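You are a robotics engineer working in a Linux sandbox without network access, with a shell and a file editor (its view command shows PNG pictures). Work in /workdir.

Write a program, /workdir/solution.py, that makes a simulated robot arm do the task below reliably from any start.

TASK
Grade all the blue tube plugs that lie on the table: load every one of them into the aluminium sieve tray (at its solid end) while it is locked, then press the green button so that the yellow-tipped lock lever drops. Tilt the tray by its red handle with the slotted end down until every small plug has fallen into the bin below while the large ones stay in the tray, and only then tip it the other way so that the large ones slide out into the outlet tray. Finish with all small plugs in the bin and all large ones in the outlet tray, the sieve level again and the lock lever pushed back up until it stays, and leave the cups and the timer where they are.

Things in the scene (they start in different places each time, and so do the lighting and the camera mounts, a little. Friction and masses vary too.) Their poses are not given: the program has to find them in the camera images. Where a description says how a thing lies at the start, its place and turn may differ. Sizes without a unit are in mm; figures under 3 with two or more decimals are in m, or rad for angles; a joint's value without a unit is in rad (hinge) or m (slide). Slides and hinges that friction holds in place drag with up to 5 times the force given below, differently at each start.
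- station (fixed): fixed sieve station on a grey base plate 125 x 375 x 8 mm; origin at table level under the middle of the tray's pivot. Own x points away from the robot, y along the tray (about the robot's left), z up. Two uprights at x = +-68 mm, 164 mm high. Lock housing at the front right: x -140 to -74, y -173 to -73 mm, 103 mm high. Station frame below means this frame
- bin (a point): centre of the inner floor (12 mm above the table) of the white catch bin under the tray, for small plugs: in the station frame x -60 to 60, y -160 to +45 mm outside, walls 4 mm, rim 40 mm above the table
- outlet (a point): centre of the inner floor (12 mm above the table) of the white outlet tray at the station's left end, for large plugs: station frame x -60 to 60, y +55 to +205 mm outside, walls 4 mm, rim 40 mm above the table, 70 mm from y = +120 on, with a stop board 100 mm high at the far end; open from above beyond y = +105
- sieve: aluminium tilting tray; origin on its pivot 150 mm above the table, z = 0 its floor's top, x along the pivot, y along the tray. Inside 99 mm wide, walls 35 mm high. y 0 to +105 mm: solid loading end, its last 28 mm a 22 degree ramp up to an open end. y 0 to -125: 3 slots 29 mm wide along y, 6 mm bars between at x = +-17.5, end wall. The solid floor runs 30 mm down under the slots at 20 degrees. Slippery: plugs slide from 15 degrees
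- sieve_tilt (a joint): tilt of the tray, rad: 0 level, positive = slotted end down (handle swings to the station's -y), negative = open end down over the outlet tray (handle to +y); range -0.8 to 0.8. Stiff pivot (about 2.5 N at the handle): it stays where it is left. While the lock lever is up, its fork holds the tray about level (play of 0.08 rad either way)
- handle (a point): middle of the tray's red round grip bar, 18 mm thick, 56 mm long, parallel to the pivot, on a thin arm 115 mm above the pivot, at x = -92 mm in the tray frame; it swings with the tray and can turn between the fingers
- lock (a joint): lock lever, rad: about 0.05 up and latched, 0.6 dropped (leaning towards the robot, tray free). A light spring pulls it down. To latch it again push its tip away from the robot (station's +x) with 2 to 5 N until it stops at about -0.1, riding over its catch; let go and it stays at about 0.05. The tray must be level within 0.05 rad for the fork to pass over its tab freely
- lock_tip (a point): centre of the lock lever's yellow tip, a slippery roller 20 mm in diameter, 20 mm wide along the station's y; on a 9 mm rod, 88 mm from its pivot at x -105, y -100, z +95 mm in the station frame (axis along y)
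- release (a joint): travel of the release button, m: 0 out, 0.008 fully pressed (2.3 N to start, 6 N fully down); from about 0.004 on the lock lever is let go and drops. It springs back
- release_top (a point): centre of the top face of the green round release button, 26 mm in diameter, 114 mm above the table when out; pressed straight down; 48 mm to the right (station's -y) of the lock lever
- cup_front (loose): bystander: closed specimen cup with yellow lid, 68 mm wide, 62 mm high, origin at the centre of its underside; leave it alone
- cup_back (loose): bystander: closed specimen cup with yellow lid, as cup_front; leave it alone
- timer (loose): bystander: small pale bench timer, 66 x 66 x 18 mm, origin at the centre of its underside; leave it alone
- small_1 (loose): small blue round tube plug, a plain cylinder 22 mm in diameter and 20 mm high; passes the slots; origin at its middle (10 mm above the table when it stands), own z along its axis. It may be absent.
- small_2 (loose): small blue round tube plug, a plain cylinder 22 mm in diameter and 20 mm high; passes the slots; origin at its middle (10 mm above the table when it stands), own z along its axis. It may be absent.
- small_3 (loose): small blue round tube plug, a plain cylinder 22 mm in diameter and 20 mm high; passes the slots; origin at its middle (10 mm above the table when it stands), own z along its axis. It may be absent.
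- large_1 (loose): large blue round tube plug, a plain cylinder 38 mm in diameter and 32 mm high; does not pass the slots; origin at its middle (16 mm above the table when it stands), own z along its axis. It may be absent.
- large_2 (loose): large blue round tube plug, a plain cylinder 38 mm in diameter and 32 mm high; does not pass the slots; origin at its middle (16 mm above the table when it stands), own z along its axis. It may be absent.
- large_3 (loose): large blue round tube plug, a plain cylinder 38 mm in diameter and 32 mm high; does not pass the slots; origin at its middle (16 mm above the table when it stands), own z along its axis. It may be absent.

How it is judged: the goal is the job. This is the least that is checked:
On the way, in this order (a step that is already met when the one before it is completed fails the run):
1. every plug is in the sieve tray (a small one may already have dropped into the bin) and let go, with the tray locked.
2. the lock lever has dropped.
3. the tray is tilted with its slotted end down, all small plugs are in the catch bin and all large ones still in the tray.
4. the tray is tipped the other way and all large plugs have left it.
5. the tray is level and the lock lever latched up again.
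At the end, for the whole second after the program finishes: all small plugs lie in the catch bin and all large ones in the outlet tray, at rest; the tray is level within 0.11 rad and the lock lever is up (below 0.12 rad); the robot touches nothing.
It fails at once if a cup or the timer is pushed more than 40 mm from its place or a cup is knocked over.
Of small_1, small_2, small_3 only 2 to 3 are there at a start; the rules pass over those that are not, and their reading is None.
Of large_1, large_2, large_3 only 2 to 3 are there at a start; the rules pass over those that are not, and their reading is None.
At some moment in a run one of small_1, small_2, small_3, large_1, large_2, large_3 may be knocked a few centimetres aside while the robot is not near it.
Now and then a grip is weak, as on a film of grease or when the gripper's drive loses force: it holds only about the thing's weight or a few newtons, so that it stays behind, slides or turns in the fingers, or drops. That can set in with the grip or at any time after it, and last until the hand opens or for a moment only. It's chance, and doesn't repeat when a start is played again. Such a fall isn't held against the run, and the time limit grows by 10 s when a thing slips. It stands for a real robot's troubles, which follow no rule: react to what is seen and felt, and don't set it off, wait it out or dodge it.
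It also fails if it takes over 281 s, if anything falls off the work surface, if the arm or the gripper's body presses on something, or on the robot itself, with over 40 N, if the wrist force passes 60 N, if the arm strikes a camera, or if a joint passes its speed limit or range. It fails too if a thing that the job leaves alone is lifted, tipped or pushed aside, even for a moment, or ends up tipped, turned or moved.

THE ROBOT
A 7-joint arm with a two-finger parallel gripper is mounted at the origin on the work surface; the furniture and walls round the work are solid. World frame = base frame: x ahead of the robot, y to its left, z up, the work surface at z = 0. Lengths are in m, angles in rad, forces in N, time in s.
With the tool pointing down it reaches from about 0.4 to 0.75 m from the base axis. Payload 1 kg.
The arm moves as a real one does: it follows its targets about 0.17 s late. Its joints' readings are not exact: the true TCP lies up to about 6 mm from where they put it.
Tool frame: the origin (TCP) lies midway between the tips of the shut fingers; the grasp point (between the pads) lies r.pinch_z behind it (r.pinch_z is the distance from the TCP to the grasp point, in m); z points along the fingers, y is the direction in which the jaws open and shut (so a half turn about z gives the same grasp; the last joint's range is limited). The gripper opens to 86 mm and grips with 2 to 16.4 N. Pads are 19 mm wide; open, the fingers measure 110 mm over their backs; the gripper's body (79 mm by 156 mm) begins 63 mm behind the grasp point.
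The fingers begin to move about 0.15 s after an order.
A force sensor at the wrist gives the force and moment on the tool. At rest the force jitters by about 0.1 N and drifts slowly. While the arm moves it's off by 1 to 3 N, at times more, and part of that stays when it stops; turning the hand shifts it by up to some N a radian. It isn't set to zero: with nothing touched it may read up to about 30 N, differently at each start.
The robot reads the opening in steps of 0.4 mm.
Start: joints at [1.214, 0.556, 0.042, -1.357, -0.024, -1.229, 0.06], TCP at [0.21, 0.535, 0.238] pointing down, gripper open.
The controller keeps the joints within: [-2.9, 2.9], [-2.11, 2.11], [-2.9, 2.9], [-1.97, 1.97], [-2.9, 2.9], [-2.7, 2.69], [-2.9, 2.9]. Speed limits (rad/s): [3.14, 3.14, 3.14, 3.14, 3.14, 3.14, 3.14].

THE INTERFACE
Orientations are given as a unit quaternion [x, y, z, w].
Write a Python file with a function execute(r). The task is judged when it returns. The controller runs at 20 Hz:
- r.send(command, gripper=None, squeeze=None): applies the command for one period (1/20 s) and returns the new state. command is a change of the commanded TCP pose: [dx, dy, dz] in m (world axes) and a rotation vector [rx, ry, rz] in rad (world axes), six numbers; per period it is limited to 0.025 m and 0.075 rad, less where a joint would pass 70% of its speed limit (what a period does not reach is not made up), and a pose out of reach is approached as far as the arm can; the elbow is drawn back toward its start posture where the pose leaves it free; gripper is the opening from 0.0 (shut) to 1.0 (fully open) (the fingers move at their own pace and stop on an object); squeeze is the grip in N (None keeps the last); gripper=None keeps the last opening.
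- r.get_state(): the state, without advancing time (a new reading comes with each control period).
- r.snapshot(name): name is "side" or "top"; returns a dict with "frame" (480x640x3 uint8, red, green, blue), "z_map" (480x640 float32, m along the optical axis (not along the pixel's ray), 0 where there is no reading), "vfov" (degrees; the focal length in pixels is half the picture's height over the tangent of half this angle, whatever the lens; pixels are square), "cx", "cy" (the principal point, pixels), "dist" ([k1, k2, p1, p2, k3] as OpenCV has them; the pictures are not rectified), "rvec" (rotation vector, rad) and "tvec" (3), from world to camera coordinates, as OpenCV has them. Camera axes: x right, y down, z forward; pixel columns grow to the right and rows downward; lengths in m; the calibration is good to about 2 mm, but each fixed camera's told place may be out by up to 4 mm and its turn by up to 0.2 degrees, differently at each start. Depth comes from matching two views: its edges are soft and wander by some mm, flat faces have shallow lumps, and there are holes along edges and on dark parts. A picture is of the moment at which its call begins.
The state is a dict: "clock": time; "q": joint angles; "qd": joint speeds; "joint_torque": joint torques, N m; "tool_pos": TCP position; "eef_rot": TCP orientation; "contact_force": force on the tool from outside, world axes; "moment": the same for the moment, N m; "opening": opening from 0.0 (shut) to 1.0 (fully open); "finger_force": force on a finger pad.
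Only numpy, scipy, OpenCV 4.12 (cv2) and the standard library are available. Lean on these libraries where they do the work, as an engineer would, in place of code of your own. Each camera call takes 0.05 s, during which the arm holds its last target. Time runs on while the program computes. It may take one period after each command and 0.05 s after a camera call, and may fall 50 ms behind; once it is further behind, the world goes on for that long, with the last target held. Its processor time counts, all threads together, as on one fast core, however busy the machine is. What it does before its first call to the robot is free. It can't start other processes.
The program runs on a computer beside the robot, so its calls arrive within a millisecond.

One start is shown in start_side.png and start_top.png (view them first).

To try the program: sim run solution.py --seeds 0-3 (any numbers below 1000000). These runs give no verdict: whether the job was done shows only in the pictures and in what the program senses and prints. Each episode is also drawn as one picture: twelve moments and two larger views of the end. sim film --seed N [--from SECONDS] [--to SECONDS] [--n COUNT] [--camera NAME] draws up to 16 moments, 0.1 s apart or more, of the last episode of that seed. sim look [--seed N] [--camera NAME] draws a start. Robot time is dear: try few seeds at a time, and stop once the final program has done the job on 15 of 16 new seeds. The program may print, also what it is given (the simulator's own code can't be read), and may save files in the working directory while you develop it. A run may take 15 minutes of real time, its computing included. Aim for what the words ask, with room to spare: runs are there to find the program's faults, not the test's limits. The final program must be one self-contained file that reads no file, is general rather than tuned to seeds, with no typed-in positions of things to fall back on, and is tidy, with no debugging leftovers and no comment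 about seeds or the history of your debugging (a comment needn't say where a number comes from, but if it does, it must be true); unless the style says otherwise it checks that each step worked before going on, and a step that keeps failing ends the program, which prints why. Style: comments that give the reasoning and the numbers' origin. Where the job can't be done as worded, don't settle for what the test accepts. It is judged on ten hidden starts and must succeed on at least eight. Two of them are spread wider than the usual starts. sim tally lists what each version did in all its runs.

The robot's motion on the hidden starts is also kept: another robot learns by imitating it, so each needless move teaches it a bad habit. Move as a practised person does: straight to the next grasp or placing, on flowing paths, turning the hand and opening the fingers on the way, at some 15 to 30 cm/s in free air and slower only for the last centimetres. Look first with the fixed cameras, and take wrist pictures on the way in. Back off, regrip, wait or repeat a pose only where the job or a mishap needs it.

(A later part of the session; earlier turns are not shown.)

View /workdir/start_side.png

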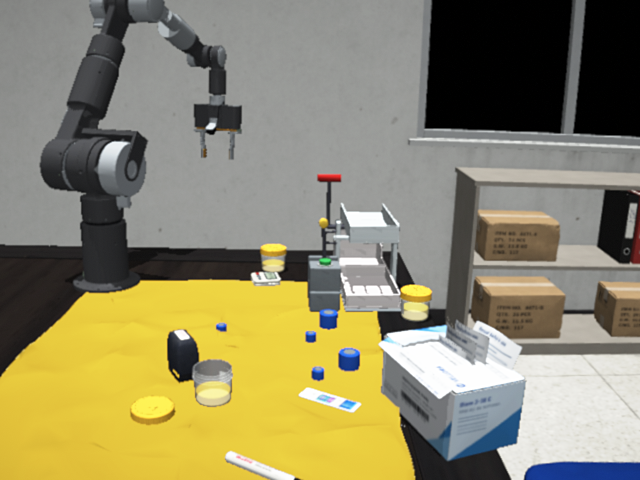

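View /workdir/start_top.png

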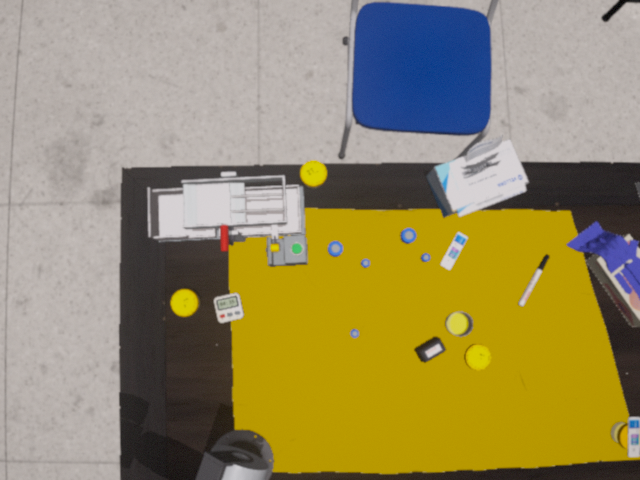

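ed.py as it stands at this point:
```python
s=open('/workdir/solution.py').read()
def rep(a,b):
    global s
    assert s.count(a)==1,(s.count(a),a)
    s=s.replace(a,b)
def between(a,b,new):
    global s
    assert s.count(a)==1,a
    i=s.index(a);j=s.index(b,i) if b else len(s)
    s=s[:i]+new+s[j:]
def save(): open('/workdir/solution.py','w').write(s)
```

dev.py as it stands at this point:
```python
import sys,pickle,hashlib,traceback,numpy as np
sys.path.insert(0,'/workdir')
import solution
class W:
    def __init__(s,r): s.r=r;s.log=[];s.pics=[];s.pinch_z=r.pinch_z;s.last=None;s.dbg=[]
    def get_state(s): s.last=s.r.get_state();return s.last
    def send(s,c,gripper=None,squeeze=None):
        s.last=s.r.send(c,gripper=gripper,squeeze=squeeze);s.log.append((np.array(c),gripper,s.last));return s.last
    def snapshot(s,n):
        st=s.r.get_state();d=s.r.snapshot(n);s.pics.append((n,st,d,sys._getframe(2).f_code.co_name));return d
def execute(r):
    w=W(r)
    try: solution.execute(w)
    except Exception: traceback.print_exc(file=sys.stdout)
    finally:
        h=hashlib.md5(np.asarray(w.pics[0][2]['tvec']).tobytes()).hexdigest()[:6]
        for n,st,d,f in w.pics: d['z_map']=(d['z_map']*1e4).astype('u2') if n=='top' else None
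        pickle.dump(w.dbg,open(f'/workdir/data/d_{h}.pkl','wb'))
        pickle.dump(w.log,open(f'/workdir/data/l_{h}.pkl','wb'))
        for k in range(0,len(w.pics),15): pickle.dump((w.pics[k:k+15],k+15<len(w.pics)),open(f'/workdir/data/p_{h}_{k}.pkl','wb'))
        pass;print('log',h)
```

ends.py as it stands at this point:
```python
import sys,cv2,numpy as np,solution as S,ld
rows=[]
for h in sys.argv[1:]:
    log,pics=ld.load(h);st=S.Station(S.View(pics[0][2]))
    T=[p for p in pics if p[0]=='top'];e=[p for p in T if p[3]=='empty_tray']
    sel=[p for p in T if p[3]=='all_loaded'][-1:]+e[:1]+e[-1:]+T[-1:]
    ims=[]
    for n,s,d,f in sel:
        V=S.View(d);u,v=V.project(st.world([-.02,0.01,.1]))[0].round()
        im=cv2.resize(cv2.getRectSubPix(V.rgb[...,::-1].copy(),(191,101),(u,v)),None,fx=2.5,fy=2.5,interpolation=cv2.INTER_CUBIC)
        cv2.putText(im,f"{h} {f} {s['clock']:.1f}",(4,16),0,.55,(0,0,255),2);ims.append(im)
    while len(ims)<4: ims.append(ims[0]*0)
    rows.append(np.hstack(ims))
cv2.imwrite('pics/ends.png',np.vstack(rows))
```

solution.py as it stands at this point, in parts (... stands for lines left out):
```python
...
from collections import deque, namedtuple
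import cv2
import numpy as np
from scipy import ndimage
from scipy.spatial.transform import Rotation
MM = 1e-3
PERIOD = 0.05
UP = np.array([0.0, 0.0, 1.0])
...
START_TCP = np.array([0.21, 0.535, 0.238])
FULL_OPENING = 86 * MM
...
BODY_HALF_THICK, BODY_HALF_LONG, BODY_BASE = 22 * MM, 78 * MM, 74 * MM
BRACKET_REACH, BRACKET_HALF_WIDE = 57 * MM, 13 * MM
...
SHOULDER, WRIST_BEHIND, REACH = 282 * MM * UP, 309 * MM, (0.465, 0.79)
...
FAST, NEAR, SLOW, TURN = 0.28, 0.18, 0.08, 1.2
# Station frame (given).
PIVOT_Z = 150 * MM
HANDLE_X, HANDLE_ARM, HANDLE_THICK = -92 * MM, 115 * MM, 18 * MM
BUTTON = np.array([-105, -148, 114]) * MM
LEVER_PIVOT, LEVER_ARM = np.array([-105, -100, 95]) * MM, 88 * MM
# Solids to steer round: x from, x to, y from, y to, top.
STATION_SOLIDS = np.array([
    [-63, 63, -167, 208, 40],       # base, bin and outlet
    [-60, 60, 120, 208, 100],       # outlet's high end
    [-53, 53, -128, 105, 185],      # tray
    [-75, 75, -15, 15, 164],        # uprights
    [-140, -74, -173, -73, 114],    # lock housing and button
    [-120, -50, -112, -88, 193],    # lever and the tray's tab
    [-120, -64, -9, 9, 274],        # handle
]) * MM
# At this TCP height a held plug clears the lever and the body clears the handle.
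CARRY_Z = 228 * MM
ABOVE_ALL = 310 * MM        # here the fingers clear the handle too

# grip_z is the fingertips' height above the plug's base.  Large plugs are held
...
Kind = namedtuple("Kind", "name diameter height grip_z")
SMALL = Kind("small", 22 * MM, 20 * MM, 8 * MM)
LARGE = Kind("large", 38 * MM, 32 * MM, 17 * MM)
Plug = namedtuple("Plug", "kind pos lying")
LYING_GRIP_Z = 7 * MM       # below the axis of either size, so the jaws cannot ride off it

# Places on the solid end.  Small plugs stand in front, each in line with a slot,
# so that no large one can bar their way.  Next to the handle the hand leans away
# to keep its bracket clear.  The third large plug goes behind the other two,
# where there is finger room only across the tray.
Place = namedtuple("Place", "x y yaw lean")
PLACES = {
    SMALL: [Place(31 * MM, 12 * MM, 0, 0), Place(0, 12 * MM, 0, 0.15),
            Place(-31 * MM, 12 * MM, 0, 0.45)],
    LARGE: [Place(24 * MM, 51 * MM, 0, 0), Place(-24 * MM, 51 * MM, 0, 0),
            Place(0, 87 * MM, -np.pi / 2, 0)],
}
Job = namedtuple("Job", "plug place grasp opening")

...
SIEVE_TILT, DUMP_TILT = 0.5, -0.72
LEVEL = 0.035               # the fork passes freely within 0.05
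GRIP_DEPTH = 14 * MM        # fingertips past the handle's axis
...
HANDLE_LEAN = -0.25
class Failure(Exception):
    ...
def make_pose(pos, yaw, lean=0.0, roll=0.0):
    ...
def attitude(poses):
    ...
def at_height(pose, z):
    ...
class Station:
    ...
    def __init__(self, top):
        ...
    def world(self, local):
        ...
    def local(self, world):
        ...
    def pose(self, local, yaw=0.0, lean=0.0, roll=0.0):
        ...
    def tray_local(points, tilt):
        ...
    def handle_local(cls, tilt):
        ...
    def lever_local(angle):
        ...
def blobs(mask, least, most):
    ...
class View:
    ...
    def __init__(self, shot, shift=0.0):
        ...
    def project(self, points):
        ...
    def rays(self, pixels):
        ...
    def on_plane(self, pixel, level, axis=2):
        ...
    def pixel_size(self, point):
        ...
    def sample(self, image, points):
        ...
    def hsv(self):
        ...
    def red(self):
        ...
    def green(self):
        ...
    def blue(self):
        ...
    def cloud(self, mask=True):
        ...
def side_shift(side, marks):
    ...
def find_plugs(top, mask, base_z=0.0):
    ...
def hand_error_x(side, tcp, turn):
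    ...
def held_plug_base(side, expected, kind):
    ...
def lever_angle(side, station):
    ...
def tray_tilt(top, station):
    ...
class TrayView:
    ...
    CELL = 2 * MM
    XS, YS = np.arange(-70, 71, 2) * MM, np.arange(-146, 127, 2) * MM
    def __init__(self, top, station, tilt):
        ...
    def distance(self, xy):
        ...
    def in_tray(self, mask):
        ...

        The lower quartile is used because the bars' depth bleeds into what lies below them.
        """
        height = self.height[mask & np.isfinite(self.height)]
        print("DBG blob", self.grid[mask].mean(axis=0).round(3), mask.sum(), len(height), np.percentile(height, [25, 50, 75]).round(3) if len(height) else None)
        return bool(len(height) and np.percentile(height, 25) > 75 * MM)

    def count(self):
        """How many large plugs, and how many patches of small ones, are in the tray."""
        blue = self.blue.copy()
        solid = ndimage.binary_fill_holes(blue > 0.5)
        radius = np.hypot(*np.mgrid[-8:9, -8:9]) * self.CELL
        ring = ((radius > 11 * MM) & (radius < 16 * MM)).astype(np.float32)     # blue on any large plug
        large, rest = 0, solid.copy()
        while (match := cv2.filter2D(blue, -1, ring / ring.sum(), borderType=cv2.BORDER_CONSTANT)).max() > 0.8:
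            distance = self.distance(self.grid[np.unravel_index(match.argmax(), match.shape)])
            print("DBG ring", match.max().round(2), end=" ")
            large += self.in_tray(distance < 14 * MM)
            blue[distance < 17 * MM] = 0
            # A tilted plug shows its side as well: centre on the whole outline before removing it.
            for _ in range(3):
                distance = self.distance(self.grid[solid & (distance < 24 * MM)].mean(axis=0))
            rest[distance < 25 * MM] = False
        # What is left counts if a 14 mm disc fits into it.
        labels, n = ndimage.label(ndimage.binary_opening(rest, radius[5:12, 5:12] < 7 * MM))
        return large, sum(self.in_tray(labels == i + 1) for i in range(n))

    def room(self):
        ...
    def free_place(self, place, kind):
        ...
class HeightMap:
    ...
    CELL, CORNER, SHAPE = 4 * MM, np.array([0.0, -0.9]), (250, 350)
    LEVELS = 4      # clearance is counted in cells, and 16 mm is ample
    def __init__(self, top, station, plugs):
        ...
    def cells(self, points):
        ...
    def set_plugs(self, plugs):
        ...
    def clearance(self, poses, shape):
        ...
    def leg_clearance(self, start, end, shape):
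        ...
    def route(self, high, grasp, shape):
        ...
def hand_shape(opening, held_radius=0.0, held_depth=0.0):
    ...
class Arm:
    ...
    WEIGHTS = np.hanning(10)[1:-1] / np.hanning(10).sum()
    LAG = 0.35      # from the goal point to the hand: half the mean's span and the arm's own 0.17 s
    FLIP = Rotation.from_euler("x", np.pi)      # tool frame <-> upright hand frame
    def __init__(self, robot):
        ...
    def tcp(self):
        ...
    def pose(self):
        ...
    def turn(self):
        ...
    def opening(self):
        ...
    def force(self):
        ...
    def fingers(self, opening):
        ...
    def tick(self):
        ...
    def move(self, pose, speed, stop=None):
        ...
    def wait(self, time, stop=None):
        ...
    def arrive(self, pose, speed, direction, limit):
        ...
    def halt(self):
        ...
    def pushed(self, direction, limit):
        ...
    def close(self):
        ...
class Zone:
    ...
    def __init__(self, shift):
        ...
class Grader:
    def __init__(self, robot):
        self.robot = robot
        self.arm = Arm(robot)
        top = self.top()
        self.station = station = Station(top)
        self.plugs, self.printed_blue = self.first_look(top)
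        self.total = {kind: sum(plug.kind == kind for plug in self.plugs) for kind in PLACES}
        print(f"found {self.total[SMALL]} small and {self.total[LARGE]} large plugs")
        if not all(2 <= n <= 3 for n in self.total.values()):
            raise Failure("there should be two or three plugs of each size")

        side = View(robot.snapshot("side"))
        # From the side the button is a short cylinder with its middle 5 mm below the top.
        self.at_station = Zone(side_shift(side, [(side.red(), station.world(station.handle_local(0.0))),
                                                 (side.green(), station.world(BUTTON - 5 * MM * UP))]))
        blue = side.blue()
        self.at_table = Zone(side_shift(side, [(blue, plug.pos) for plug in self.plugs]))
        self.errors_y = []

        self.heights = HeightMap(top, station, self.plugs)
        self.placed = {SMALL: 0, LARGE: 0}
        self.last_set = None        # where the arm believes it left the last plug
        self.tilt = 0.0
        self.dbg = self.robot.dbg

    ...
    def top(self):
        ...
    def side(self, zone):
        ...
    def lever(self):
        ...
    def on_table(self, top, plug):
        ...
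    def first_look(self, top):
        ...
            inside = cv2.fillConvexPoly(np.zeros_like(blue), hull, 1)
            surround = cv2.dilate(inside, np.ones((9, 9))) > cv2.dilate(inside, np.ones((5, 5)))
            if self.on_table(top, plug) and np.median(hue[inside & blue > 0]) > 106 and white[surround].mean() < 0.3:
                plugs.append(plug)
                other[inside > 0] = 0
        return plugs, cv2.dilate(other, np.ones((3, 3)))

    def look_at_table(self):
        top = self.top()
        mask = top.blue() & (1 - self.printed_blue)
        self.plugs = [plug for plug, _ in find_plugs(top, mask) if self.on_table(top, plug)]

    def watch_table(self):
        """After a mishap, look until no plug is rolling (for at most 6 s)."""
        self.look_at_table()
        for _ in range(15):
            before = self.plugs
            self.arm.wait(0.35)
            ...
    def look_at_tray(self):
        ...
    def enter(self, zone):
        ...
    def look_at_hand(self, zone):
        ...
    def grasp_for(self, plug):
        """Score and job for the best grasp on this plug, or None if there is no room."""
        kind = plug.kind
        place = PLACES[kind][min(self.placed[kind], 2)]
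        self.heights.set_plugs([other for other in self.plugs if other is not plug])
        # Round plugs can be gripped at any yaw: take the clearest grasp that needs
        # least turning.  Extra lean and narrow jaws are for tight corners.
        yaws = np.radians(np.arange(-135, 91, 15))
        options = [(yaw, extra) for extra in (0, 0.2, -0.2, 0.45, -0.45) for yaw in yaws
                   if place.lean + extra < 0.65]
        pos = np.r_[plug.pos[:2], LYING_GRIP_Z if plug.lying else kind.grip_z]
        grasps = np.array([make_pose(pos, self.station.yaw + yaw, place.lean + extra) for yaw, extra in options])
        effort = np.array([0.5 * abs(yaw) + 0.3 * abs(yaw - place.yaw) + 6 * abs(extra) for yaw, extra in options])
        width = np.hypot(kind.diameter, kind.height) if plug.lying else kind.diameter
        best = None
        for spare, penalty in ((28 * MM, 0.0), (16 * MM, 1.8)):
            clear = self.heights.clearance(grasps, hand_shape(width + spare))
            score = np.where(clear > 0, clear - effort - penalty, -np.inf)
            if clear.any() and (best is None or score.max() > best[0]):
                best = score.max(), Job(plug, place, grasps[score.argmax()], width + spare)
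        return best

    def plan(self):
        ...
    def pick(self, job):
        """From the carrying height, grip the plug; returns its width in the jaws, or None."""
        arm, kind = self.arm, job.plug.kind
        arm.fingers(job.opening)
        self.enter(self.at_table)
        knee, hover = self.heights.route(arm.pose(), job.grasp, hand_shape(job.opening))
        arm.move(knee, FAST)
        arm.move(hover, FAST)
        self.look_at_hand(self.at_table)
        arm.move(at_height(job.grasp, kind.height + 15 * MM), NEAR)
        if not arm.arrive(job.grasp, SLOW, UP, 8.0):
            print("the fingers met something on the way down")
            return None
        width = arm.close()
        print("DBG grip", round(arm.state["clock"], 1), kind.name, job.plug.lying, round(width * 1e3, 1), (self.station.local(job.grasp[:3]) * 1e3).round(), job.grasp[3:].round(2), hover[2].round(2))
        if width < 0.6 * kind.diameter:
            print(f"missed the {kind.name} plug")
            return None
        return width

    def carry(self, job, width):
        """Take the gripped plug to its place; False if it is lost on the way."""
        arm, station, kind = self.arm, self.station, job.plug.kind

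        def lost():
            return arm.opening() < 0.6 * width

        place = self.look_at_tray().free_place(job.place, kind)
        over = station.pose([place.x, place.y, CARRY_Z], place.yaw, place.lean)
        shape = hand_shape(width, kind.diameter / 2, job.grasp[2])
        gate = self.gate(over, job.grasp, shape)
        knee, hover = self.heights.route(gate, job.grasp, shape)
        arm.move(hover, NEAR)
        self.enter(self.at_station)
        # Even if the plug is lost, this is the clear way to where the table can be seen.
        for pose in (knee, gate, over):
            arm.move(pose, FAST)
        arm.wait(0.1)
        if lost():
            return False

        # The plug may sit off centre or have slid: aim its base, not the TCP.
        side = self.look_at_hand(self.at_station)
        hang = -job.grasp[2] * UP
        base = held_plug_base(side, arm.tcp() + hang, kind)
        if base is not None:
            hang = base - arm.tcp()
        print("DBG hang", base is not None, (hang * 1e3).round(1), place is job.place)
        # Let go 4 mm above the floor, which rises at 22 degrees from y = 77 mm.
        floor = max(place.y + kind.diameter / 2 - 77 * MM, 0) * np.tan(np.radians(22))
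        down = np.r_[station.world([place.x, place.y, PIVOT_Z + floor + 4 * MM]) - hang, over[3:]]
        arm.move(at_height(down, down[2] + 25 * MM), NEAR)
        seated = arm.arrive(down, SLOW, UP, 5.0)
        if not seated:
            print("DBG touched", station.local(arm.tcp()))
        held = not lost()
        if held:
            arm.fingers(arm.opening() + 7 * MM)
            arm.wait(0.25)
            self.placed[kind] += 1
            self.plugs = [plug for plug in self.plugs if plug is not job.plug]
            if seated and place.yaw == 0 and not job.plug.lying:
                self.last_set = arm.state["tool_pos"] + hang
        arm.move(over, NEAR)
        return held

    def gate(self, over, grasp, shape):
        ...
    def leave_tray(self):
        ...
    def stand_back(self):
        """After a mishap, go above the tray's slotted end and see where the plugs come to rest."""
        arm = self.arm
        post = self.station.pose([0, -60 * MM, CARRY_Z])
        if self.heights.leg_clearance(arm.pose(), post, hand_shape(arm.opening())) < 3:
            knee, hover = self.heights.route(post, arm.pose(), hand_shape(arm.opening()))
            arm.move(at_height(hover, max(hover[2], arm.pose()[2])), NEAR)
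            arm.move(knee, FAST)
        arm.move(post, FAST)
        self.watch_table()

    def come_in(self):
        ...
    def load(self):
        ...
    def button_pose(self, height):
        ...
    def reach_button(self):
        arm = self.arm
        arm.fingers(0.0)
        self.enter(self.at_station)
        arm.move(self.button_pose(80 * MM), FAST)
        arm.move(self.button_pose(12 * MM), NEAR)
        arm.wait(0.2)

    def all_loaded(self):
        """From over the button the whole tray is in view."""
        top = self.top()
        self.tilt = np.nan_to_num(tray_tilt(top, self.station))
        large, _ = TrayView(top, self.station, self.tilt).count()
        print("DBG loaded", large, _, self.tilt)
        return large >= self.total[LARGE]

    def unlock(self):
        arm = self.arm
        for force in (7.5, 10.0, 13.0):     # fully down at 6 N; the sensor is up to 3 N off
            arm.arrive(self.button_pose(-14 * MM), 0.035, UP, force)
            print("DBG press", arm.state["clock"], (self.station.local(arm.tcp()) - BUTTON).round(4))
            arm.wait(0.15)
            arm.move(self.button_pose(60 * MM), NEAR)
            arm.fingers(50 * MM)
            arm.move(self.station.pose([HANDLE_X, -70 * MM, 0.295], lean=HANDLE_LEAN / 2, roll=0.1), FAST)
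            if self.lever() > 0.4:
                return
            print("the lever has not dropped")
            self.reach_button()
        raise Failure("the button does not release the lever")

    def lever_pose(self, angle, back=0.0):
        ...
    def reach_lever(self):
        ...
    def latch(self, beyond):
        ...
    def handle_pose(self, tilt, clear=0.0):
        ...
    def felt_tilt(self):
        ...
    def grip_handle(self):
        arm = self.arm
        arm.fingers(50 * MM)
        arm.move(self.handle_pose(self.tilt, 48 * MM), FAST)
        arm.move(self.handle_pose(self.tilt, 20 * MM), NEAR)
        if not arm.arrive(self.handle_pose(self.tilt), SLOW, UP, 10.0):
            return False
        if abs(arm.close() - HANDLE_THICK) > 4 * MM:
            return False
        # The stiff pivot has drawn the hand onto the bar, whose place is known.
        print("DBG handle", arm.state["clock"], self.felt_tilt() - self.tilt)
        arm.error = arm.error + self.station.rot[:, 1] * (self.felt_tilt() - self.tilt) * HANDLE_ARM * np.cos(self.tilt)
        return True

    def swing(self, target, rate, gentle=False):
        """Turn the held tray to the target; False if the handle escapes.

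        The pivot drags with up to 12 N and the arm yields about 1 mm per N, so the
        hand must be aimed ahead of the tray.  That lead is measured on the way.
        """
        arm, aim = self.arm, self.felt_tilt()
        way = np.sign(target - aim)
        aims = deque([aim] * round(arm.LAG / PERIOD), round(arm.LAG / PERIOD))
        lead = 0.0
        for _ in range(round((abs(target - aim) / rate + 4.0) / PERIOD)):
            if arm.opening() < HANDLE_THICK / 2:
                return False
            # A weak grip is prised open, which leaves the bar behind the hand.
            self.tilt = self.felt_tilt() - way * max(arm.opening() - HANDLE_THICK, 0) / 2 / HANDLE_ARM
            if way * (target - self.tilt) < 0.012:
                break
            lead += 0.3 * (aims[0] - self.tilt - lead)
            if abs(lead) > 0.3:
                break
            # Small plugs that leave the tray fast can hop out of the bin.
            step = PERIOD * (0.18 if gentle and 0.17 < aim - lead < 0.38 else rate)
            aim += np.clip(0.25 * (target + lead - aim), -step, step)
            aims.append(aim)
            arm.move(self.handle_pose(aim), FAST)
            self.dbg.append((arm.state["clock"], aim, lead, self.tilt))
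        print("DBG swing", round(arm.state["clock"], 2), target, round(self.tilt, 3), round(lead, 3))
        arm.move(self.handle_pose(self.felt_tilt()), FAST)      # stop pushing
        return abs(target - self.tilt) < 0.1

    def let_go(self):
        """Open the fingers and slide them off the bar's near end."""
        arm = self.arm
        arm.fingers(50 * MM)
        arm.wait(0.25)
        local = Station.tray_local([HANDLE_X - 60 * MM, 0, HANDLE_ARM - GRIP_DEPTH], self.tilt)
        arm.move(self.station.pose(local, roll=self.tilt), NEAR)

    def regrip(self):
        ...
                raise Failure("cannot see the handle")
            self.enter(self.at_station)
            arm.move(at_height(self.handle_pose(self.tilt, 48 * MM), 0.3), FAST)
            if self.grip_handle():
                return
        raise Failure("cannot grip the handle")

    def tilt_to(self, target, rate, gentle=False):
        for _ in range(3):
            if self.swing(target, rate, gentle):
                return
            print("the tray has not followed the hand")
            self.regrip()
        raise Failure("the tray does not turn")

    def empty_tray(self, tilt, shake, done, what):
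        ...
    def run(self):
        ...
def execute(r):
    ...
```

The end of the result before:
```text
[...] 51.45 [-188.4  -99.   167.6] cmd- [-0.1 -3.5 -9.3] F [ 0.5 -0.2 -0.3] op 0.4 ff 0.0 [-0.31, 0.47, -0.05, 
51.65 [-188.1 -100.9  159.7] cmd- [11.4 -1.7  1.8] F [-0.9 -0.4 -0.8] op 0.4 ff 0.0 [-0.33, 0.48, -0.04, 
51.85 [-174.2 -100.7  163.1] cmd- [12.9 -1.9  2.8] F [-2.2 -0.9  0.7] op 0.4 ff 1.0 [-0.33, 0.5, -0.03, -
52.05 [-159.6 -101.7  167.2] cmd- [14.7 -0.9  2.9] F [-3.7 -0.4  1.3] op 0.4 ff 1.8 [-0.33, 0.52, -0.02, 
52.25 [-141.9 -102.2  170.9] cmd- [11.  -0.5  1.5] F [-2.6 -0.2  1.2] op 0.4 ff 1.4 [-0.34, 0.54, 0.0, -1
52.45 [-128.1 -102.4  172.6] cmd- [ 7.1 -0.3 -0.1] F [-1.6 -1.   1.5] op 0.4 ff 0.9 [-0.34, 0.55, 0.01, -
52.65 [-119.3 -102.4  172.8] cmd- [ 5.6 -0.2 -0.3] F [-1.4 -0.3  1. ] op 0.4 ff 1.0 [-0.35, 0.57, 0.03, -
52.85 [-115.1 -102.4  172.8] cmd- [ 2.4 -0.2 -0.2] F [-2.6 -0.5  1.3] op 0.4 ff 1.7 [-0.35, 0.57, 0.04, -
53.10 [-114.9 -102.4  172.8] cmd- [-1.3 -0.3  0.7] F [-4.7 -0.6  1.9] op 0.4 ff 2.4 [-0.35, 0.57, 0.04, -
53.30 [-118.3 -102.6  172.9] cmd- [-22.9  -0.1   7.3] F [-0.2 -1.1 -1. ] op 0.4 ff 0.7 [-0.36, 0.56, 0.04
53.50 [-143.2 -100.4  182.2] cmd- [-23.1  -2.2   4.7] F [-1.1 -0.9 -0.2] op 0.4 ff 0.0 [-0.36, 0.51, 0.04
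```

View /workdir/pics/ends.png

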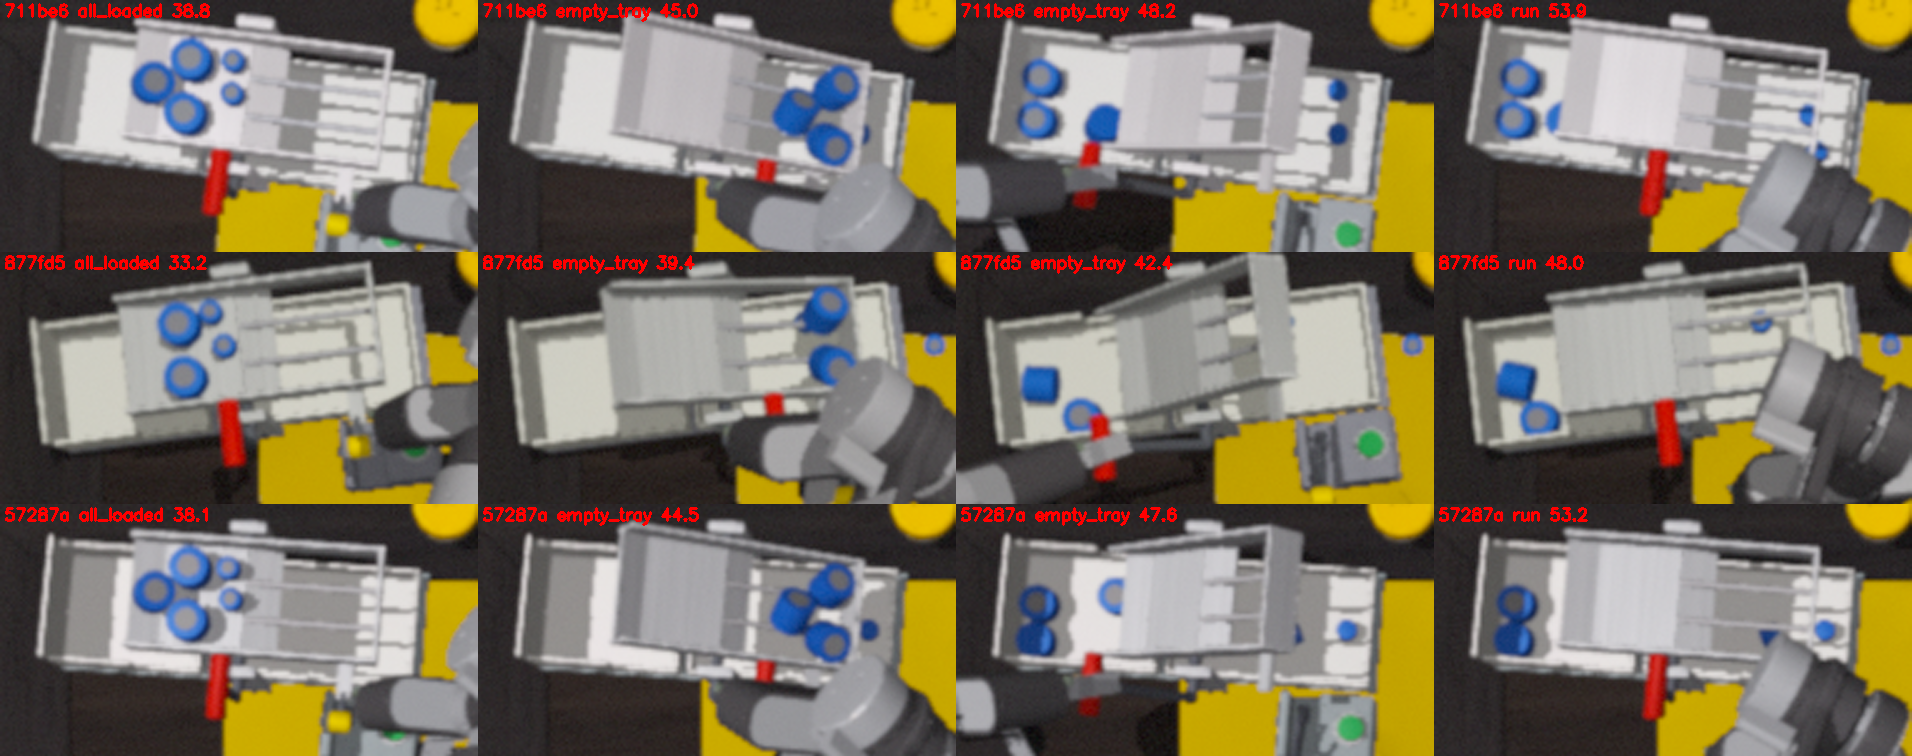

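```bash
cd /workdir; cat > zf.sh <<'E'
#!/bin/bash
# seed from n cam x0 x1 y0 y1
python3 - "$@" <<'P'
import sys,subprocess,cv2,numpy as np
seed,t0,n,cam=sys.argv[1],float(sys.argv[2]),int(sys.argv[3]),sys.argv[4];x0,x1,y0,y1=map(int,sys.argv[5:9]);dt=float(sys.argv[9]) if len(sys.argv)>9 else .1
ims=[]
for k in range(n//4):
    a=t0+4*dt*k
    o=subprocess.run(['sim','film','--seed',seed,'--from',f'{a:.2f}','--to',f'{a+3*dt:.2f}','--n','4','--camera',cam],capture_output=True,text=True).stdout.split()[-1]
    im=cv2.imread(o)
    for j in range(4):
        c=im[450*(j//2):,600*(j%2):][y0:y1,x0:x1];f=470/(x1-x0);c=cv2.resize(c,None,fx=f,fy=f,interpolation=2);cv2.putText(c,f'{a+j*dt:.2f}',(4,16),0,.6,(0,0,255),2);ims.append(c)
cv2.imwrite(f'/workdir/pics/zf_{cam}.png',np.vstack([np.hstack(ims[i:i+4]) for i in range(0,len(ims),4)]))
P
E
chmod +x zf.sh; ./zf.sh 1 38.1 12 side 290 410 175 305;  ./zf.sh 1 38.1 12 top 180 330 140 230
```

View /workdir/pics/zf_side.png

View /workdir/pics/zf_top.png

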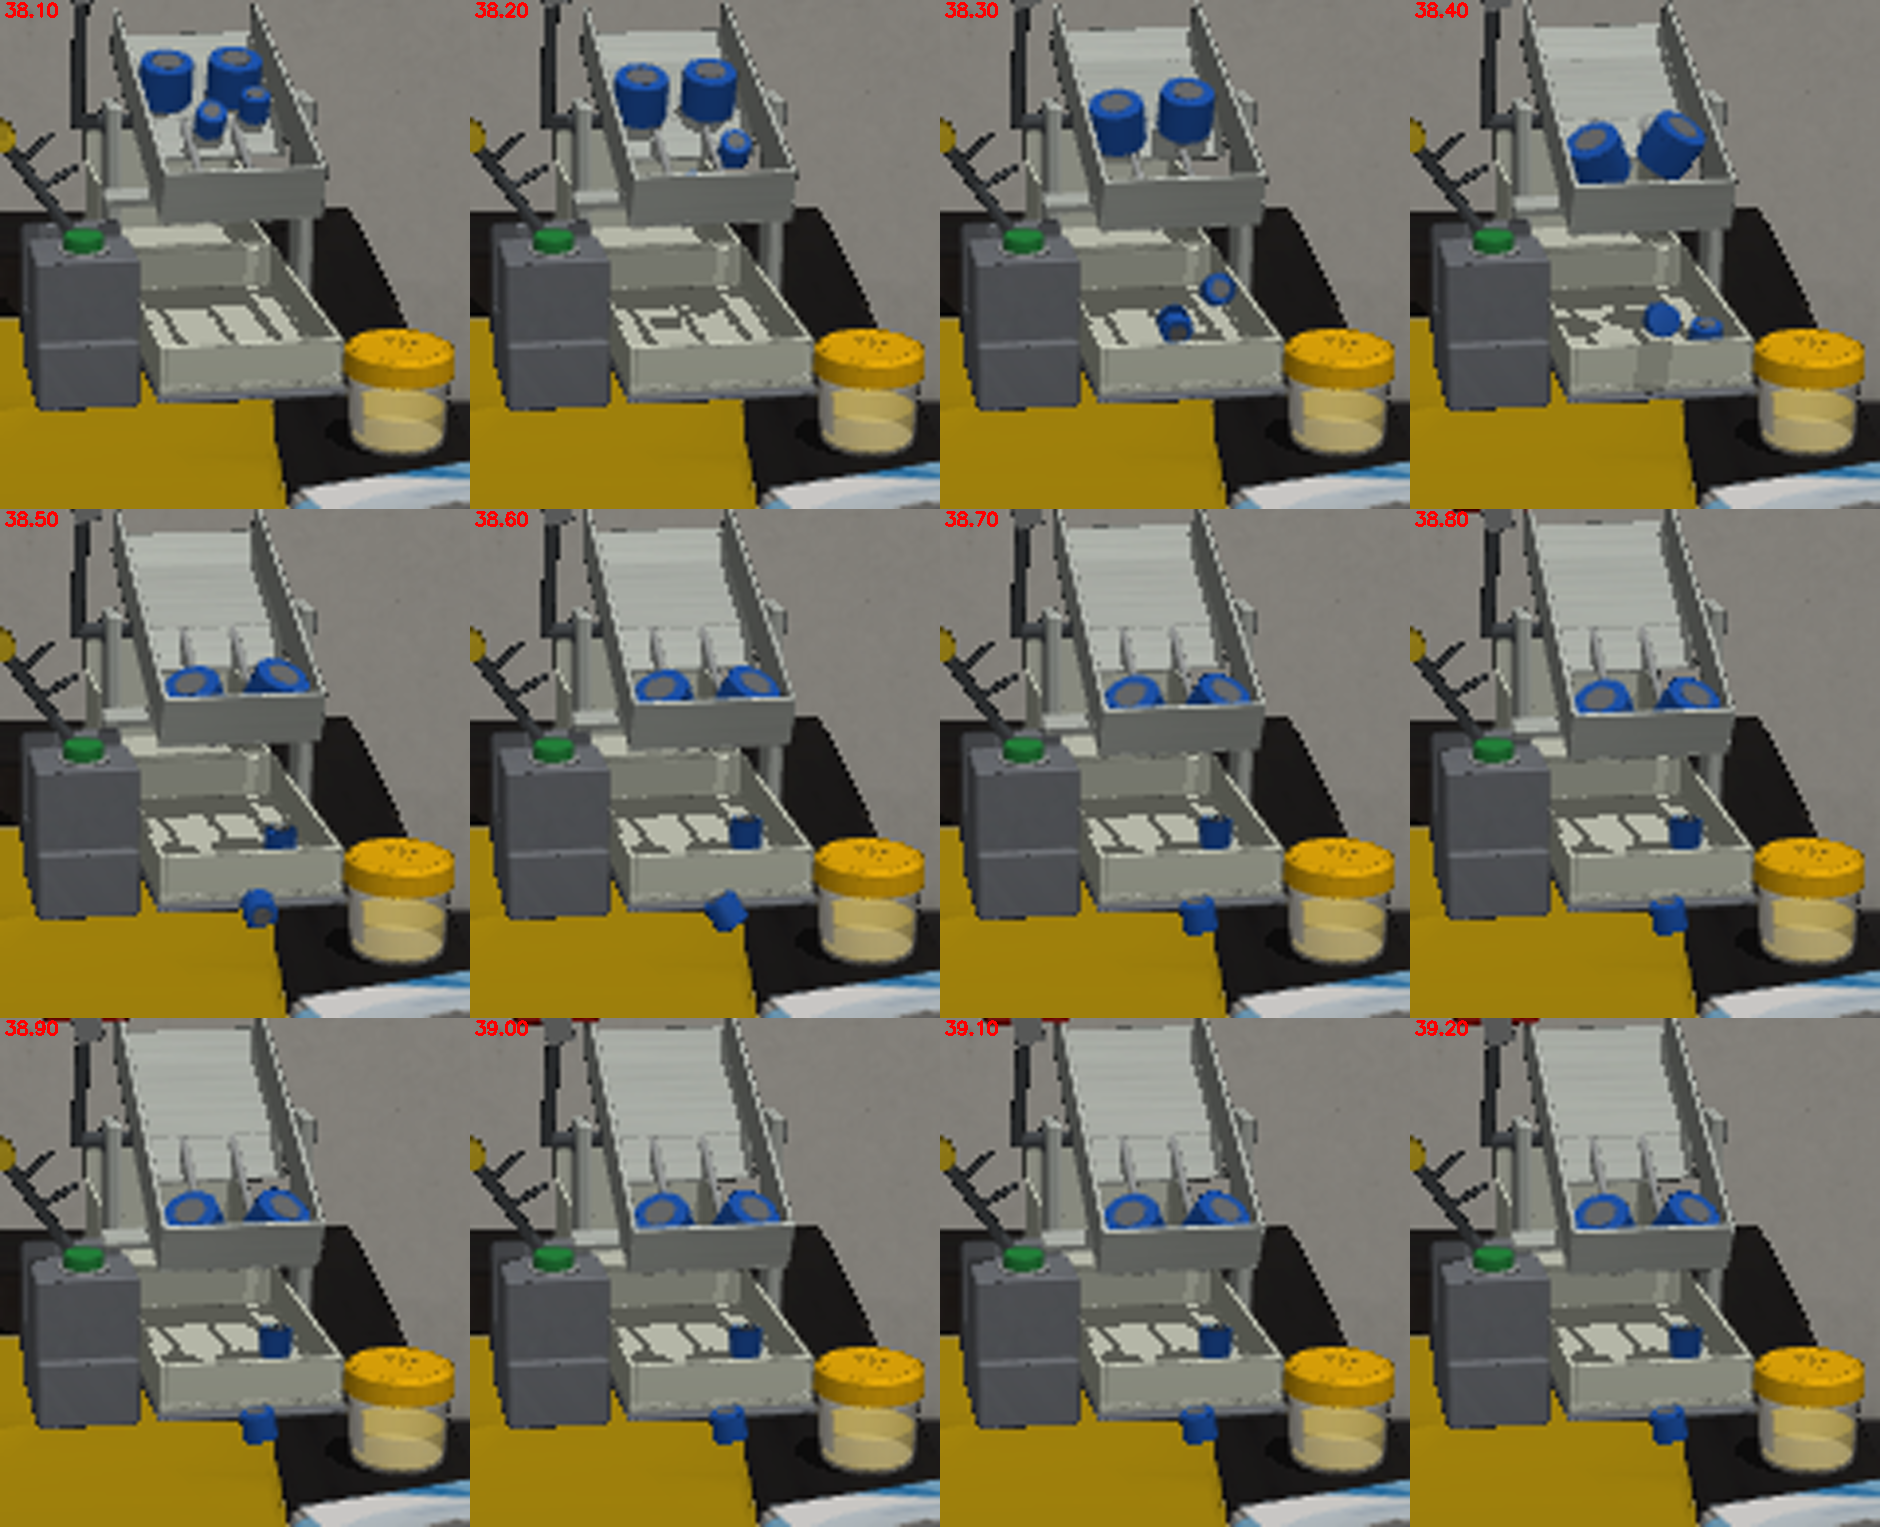

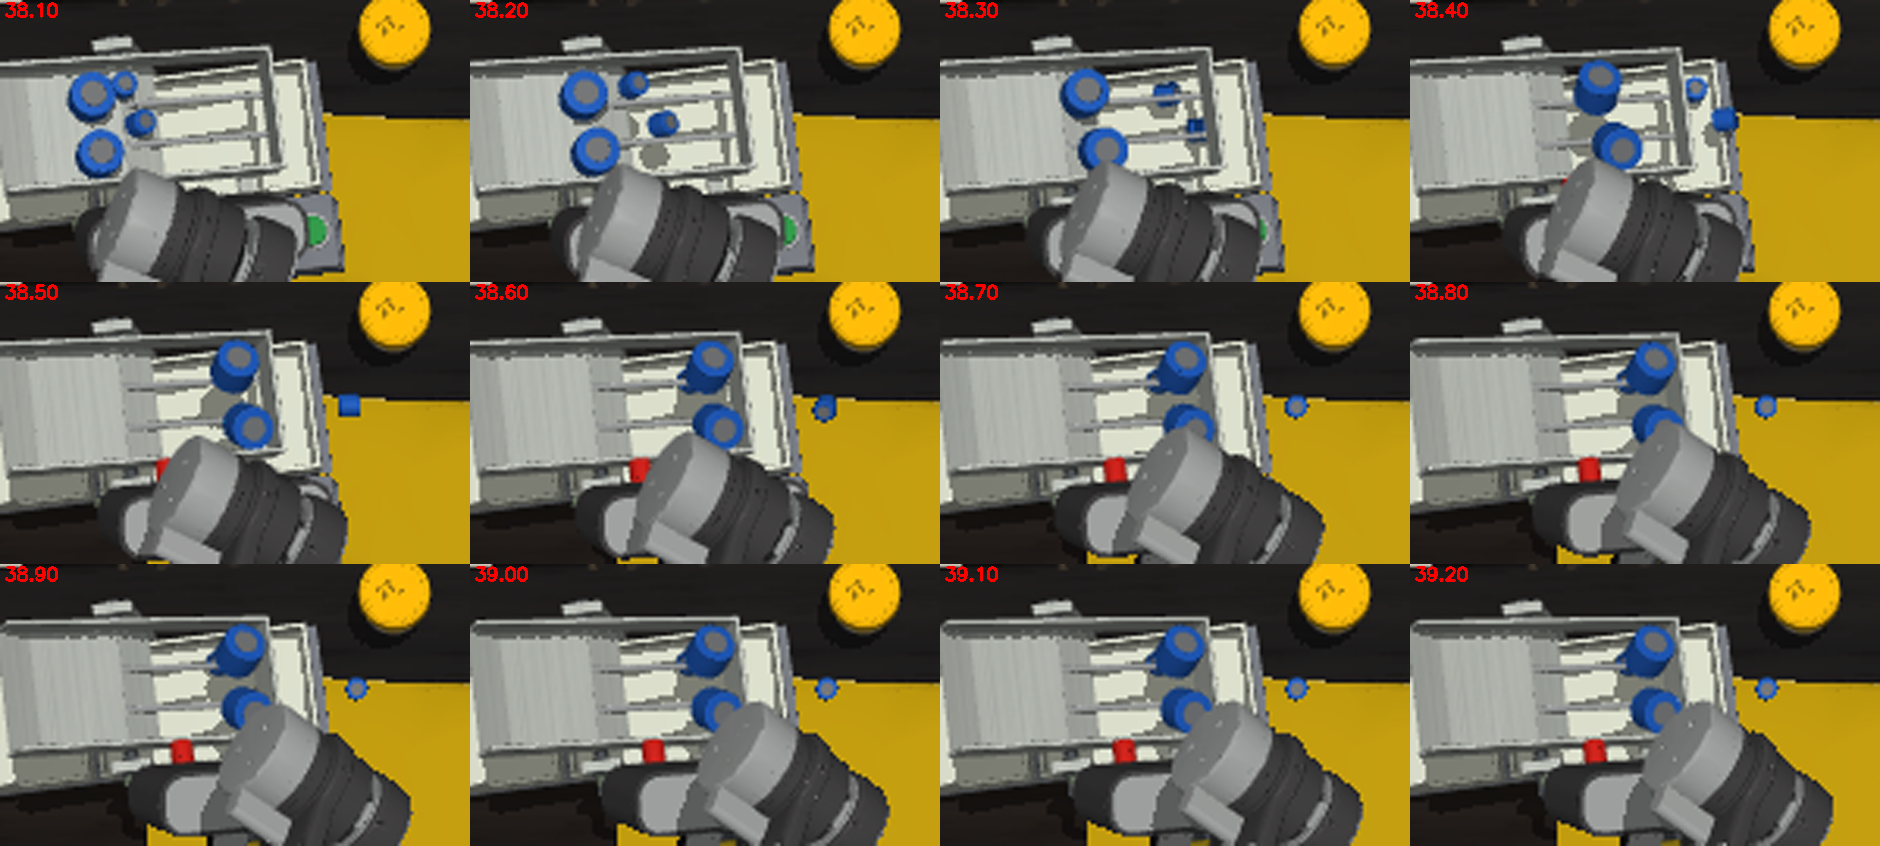

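```bash
cd /workdir; python3 - <<'E'
from ed import *
rep('''    [-63, 63, -167, 208, 40],       # base, bin and outlet
''','''    [-63, 63, -166, 210, 8],        # base plate
    [-60, 60, -160, 205, 40],       # bin and outlet
''')
rep('''    [-120, -50, -112, -88, 193],    # lever and the tray's tab
''','''    [-120, -50, -112, -88, 193],    # lever up, and the tray's tab
    [-166, -105, -112, -88, 178],   # lever dropped
''')
rep("Place(31 * MM, 12 * MM, 0, 0), Place(0, 12 * MM, 0, 0.15)","Place(31 * MM, 12 * MM, 0, 0), Place(0, 12 * MM, 0, 0.15)")
rep('''    def count(self):
        """How many large plugs, and how many patches of small ones, are in the tray."""''','''    def count(self, expected, least_match):
        """How many of the expected large plugs, and how many other blue patches, are in the tray."""''')
rep('''        while (match := cv2.filter2D(blue, -1, ring / ring.sum(), borderType=cv2.BORDER_CONSTANT)).max() > 0.8:
''','''        for _ in range(expected):
            match = cv2.filter2D(blue, -1, ring / ring.sum(), borderType=cv2.BORDER_CONSTANT)
            if match.max() < least_match:
                break
''')
rep('''    def look_at_table(self):
        top = self.top()
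        mask = top.blue() & (1 - self.printed_blue)
        self.plugs = [plug for plug, _ in find_plugs(top, mask) if self.on_table(top, plug)]
''','''    def look_at_table(self):
        top = self.top()
        mask = top.blue() & (1 - self.printed_blue)
        self.plugs = [plug for plug, _ in find_plugs(top, mask) if self.on_table(top, plug)]
        return top
''')
between("        pos = np.r_[plug.pos[:2], LYING","        return best",'''        pos = np.r_[plug.pos[:2], LYING_GRIP_Z if plug.lying else kind.grip_z]
        grasps = np.array([make_pose(pos, self.station.yaw + yaw, place.lean + extra) for yaw, extra in options])
        effort = np.array([0.5 * abs(yaw) + 0.3 * abs(yaw - place.yaw) + 6 * abs(extra) for yaw, extra in options])
        width = np.hypot(kind.diameter, kind.height) if plug.lying else kind.diameter
        best = None
        # The last resort keeps the fingertips above the station's base plate.
        for spare, z, penalty in ((28 * MM, pos[2], 0), (16 * MM, pos[2], 1.8), (12 * MM, max(pos[2], 13 * MM), 6)):
            grasps[:, 2] = z
            clear = self.heights.clearance(grasps, hand_shape(width + spare))
            score = np.where(clear > 0, clear - effort - penalty, -np.inf)
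            if clear.any() and (best is None or score.max() > best[0]):
                best = score.max(), Job(plug, place, grasps[score.argmax()].copy(), width + spare)
''')
rep('''        for pose in (knee, gate, over):
            arm.move(pose, FAST)
        arm.wait(0.1)
        if lost():
            return False
''','''        arm.move(knee, FAST)
        arm.move(gate, FAST)
        if lost() or not (arm.move(over, FAST, lost) and arm.wait(0.1, lost)):
            return False
''')
rep("post = self.station.pose([0, -60 * MM, CARRY_Z])","post = self.station.pose([0, -80 * MM, CARRY_Z])")
between("    def all_loaded","    def unlock",'''    def all_loaded(self):
        """From over the button the whole tray is in view, and what the arm hid of the table before."""
        top = self.look_at_table()
        self.tilt = np.nan_to_num(tray_tilt(top, self.station))
        large, _ = TrayView(top, self.station, self.tilt).count(self.total[LARGE], 0.8)
        print("DBG loaded", large, _, self.tilt)
        return large == self.total[LARGE] and not self.plugs

''')
rep("for force in (7.5, 10.0, 13.0):     # fully down at 6 N; the sensor is up to 3 N off","for force in (5.5, 9.0, 12.0):      # it trips at about 4 N; the sensor can be 3 N off")
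rep('''        arm.error = arm.error + self.station.rot[:, 1] * (self.felt_tilt() - self.tilt) * HANDLE_ARM * np.cos(self.tilt)
''','''        arm.error = arm.error + self.station.rot[:, 1] * (self.felt_tilt() - self.tilt) * HANDLE_ARM * np.cos(self.tilt)
        self.stop_pushing()
''')
between("    def swing(self","    def let_go",'''    def stop_pushing(self):
        self.tilt = self.felt_tilt()
        self.aims.extend([self.tilt] * self.aims.maxlen)
        self.lead = 0.0
        self.arm.move(self.handle_pose(self.tilt), FAST)

    def swing(self, target, rate, gentle, passing):
        """Turn the held tray to the target, or just until it passes a tilt; False if it does not follow.

        The pivot drags with up to 12 N and the arm yields about 1 mm per N, so the
        hand must be aimed ahead of the tray.  That lead is measured on the way.
        """
        arm, aim = self.arm, self.aims[-1]
        way = np.sign(target - self.tilt)
        short = target - way * 0.015        # the tray runs on a little as the arm unbends
        for _ in range(round((abs(target - aim) / rate + 4.0) / PERIOD)):
            if arm.opening() < HANDLE_THICK / 2:
                return False
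            # A weak grip is prised open, which leaves the bar behind the hand.
            tilt = self.felt_tilt() - way * max(arm.opening() - HANDLE_THICK, 0) / 2 / HANDLE_ARM
            if passing is not None and way * (tilt - passing) > 0:
                self.tilt = tilt
                return True
            self.lead += 0.3 * (self.aims[0] - tilt - self.lead)
            if way * (short - tilt) < 0.01 or abs(self.lead) > 0.28:
                break
            # Go gently while the plugs start to slide, so that none is thrown out.
            step = PERIOD * (0.15 if gentle and 0.2 < aim - self.lead < 0.38 else rate)
            aim += np.clip(0.22 * (short + self.lead - aim), -step, step)
            self.aims.append(aim)
            arm.move(self.handle_pose(aim), FAST)
        print("DBG swing", round(arm.state["clock"], 2), target, round(tilt, 3), round(self.lead, 3))
        self.stop_pushing()
        return abs(target - tilt) < 0.1

''')
rep("        self.dbg = self.robot.dbg\n","        self.aims = deque(maxlen=round(Arm.LAG / PERIOD))      # tilts aimed at, the oldest now due\n        self.lead = 0.0\n")
between("    def tilt_to(self",'def execute','''    def take_handle(self):
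        if not self.grip_handle():
            print("missed the handle")
            self.regrip()

    def tilt_to(self, target, rate, gentle=False, passing=None):
        for _ in range(3):
            if self.swing(target, rate, gentle, passing):
                return
            print("the tray has not followed the hand")
            self.regrip()
        raise Failure("the tray does not turn")

    def only_left(self, large):
        """Whether the tray comes to hold nothing but that many large plugs within a second."""
        for _ in range(3):
            self.arm.wait(0.3)
            # A low match will do: the plugs are known to be there, though the wrist may hide part of one.
            _, others = TrayView(self.top(), self.station, self.felt_tilt()).count(large, 0.5)
            print("DBG counts", _, others, round(self.felt_tilt(), 3))
            if not others:
                return True
        return False

    def sieve(self):
        """Slotted end down until no small plug is left in the tray."""
        large = self.total[LARGE]
        self.tilt_to(SIEVE_TILT, 0.55, gentle=True)
        if self.only_left(large):
            return
        # Tipping back a little past the sliding angle shuffles the plugs without spilling any.
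        for back in (0.1, -0.3, -0.3):
            print("a small plug stays in the tray; rocking it")
            self.tilt_to(back, 0.8)
            self.tilt_to(SIEVE_TILT, 0.55, gentle=back < 0)
            if self.only_left(large):
                return
        raise Failure("a small plug stays in the tray")

    def dump(self):
        """Open end down until the tray is empty."""
        for attempt in range(4):
            if attempt:
                print("a large plug stays in the tray; rocking it")
                self.tilt_to(0.35, 0.8)
            self.tilt_to(DUMP_TILT, 0.55)
            if self.only_left(0):
                return
        raise Failure("a large plug stays in the tray")

    def level(self):
        self.tilt_to(0.0, 0.7)
        self.let_go()

    def reload(self):
        """Fetch plugs that have bounced out of the bin or the outlet, and take the handle again."""
        print("a plug has bounced out onto the table")
        self.placed = {SMALL: 0, LARGE: 0}
        self.stand_back()
        self.load()
        self.arm.fingers(50 * MM)
        self.arm.move(self.station.pose([-40 * MM, -70 * MM, 0.3]), FAST)
        self.take_handle()

    # ---- the whole job

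    def fill_tray(self):
        self.come_in()
        for _ in range(3):
            self.load()
            self.reach_button()
            if self.all_loaded():
                return
            self.stand_back()
        raise Failure("a large plug is neither in the tray nor to be found on the table")

    def grade(self):
        """Both tilts; ends with the tray level and the hand behind the lever."""
        self.take_handle()
        for _ in range(5):
            self.sieve()
            # On the way back the wrist uncovers the table beyond the bin.
            self.tilt_to(0.0, 0.55, passing=0.3)
            self.look_at_table()
            if self.plugs:
                self.level()
            else:
                self.dump()
                self.level()
                self.reach_lever()
                self.tilt = tray_tilt(self.look_at_table(), self.station)
                if not self.plugs:
                    return
            self.reload()
        raise Failure("plugs keep bouncing out")

    def lock(self):
        for beyond in (4 * MM, 7 * MM, 9 * MM):
            print("DBG level", self.tilt)
            if not abs(self.tilt) < LEVEL:
                print("the tray is not level")
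                self.regrip()
                self.level()
                self.reach_lever()
            elif self.latch(beyond):
                self.top()
                return
            else:
                print("the lever has not latched")
                self.reach_lever()
            self.tilt = tray_tilt(self.top(), self.station)
        raise Failure("cannot latch the lever")


''')
between("def execute",None,'''def execute(r):
    try:
        grader = Grader(r)
        grader.fill_tray()
        grader.unlock()
        grader.grade()
        grader.lock()
        print("done")
    except Failure as failure:
        print("stopped:", failure)
''')
save()
E
sed -i "s/e=\[p for p in T if p\[3\]=='empty_tray'\]/e=[p for p in T if p[3]=='only_left']/; s/sel=\[p for p in T if p\[3\]=='all_loaded'\]\[-1:\]/sel=[p for p in T if e and p[1]['clock']<e[0][1]['clock']][-1:]/" ends.py
cat > go.sh <<'E'
#!/bin/bash
sim run dev.py --seeds $1 > last.txt 2>&1
grep -vE "DBG (err|hang True|set miss|ring|blob|grip|press|swing|handle|latch|counts [23] 0|counts 0 0|lever 0.0)|drawn" last.txt
python3 ends.py $(grep -oP '^\s+log \K\w+' last.txt)
E
chmod +x go.sh; ./go.sh 1,3-6 || true
```

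```text
seed 1: ran (79.36 s, 0.06 s of it while the program computed)
  peaks (forces smoothed over 0.04 s; joint_speed as a share of its limit): {'wrist_N': 12.35, 'joint_speed': 0.35}
  printed:
    found 2 small and 2 large plugs
    DBG hang False [ -0.  -0. -17.] True
    DBG loaded 2 2 0.0025000000000007794
    a plug has bounced out onto the table
    DBG hang False [-0. -0. -7.] True
    a plug has bounced out onto the table
    DBG hang False [-0. -0. -7.] True
    DBG level -0.01749999999999924
    done
    log 877fd5
seed 3: ran (59.91 s, 0.06 s of it while the program computed)
  peaks (forces smoothed over 0.04 s; joint_speed as a share of its limit): {'wrist_N': 26.79, 'joint_speed': 0.48}
  printed:
    found 3 small and 3 large plugs
    DBG hang False [-0. -0. -8.] True
    DBG hang False [ -0.  -0. -17.] False
    DBG touched [-0.02045542  0.04254076  0.18087735]
    DBG loaded 3 2 -0.01999999999999924
    DBG level 0.010000000000000786
    done
    log bc2d11
seed 4: ran (70.81 s, 0.06 s of it while the program computed)
  peaks (forces smoothed over 0.04 s; joint_speed as a share of its limit): {'wrist_N': 23.82, 'joint_speed': 0.51}
  printed:
    found 3 small and 3 large plugs
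    lost the small plug DBG 6.6583
    lost the large plug DBG 38.4083
    DBG loaded 3 3 7.771561172376096e-16
    DBG level -0.0074999999999992295
    done
    log c56512
seed 5: ran (46.71 s, 0.06 s of it while the program computed)
  peaks (forces smoothed over 0.04 s; joint_speed as a share of its limit): {'wrist_N': 24.71, 'joint_speed': 0.38}
  printed:
    found 2 small and 2 large plugs
    DBG loaded 2 2 -0.004999999999999227
    DBG level -0.002499999999999225
    done
    log 05a483
seed 6: ran (60.8 s, 0.05 s of it while the program computed)
  peaks (forces smoothed over 0.04 s; joint_speed as a share of its limit): {'wrist_N': 16.46, 'joint_speed': 0.51}
  printed:
    found 2 small and 3 large plugs
    lost the large plug DBG 27.65
    DBG loaded 3 2 -0.009999999999999232
    DBG level 7.771561172376096e-16
    done
    log ddc8ca
5 run
```

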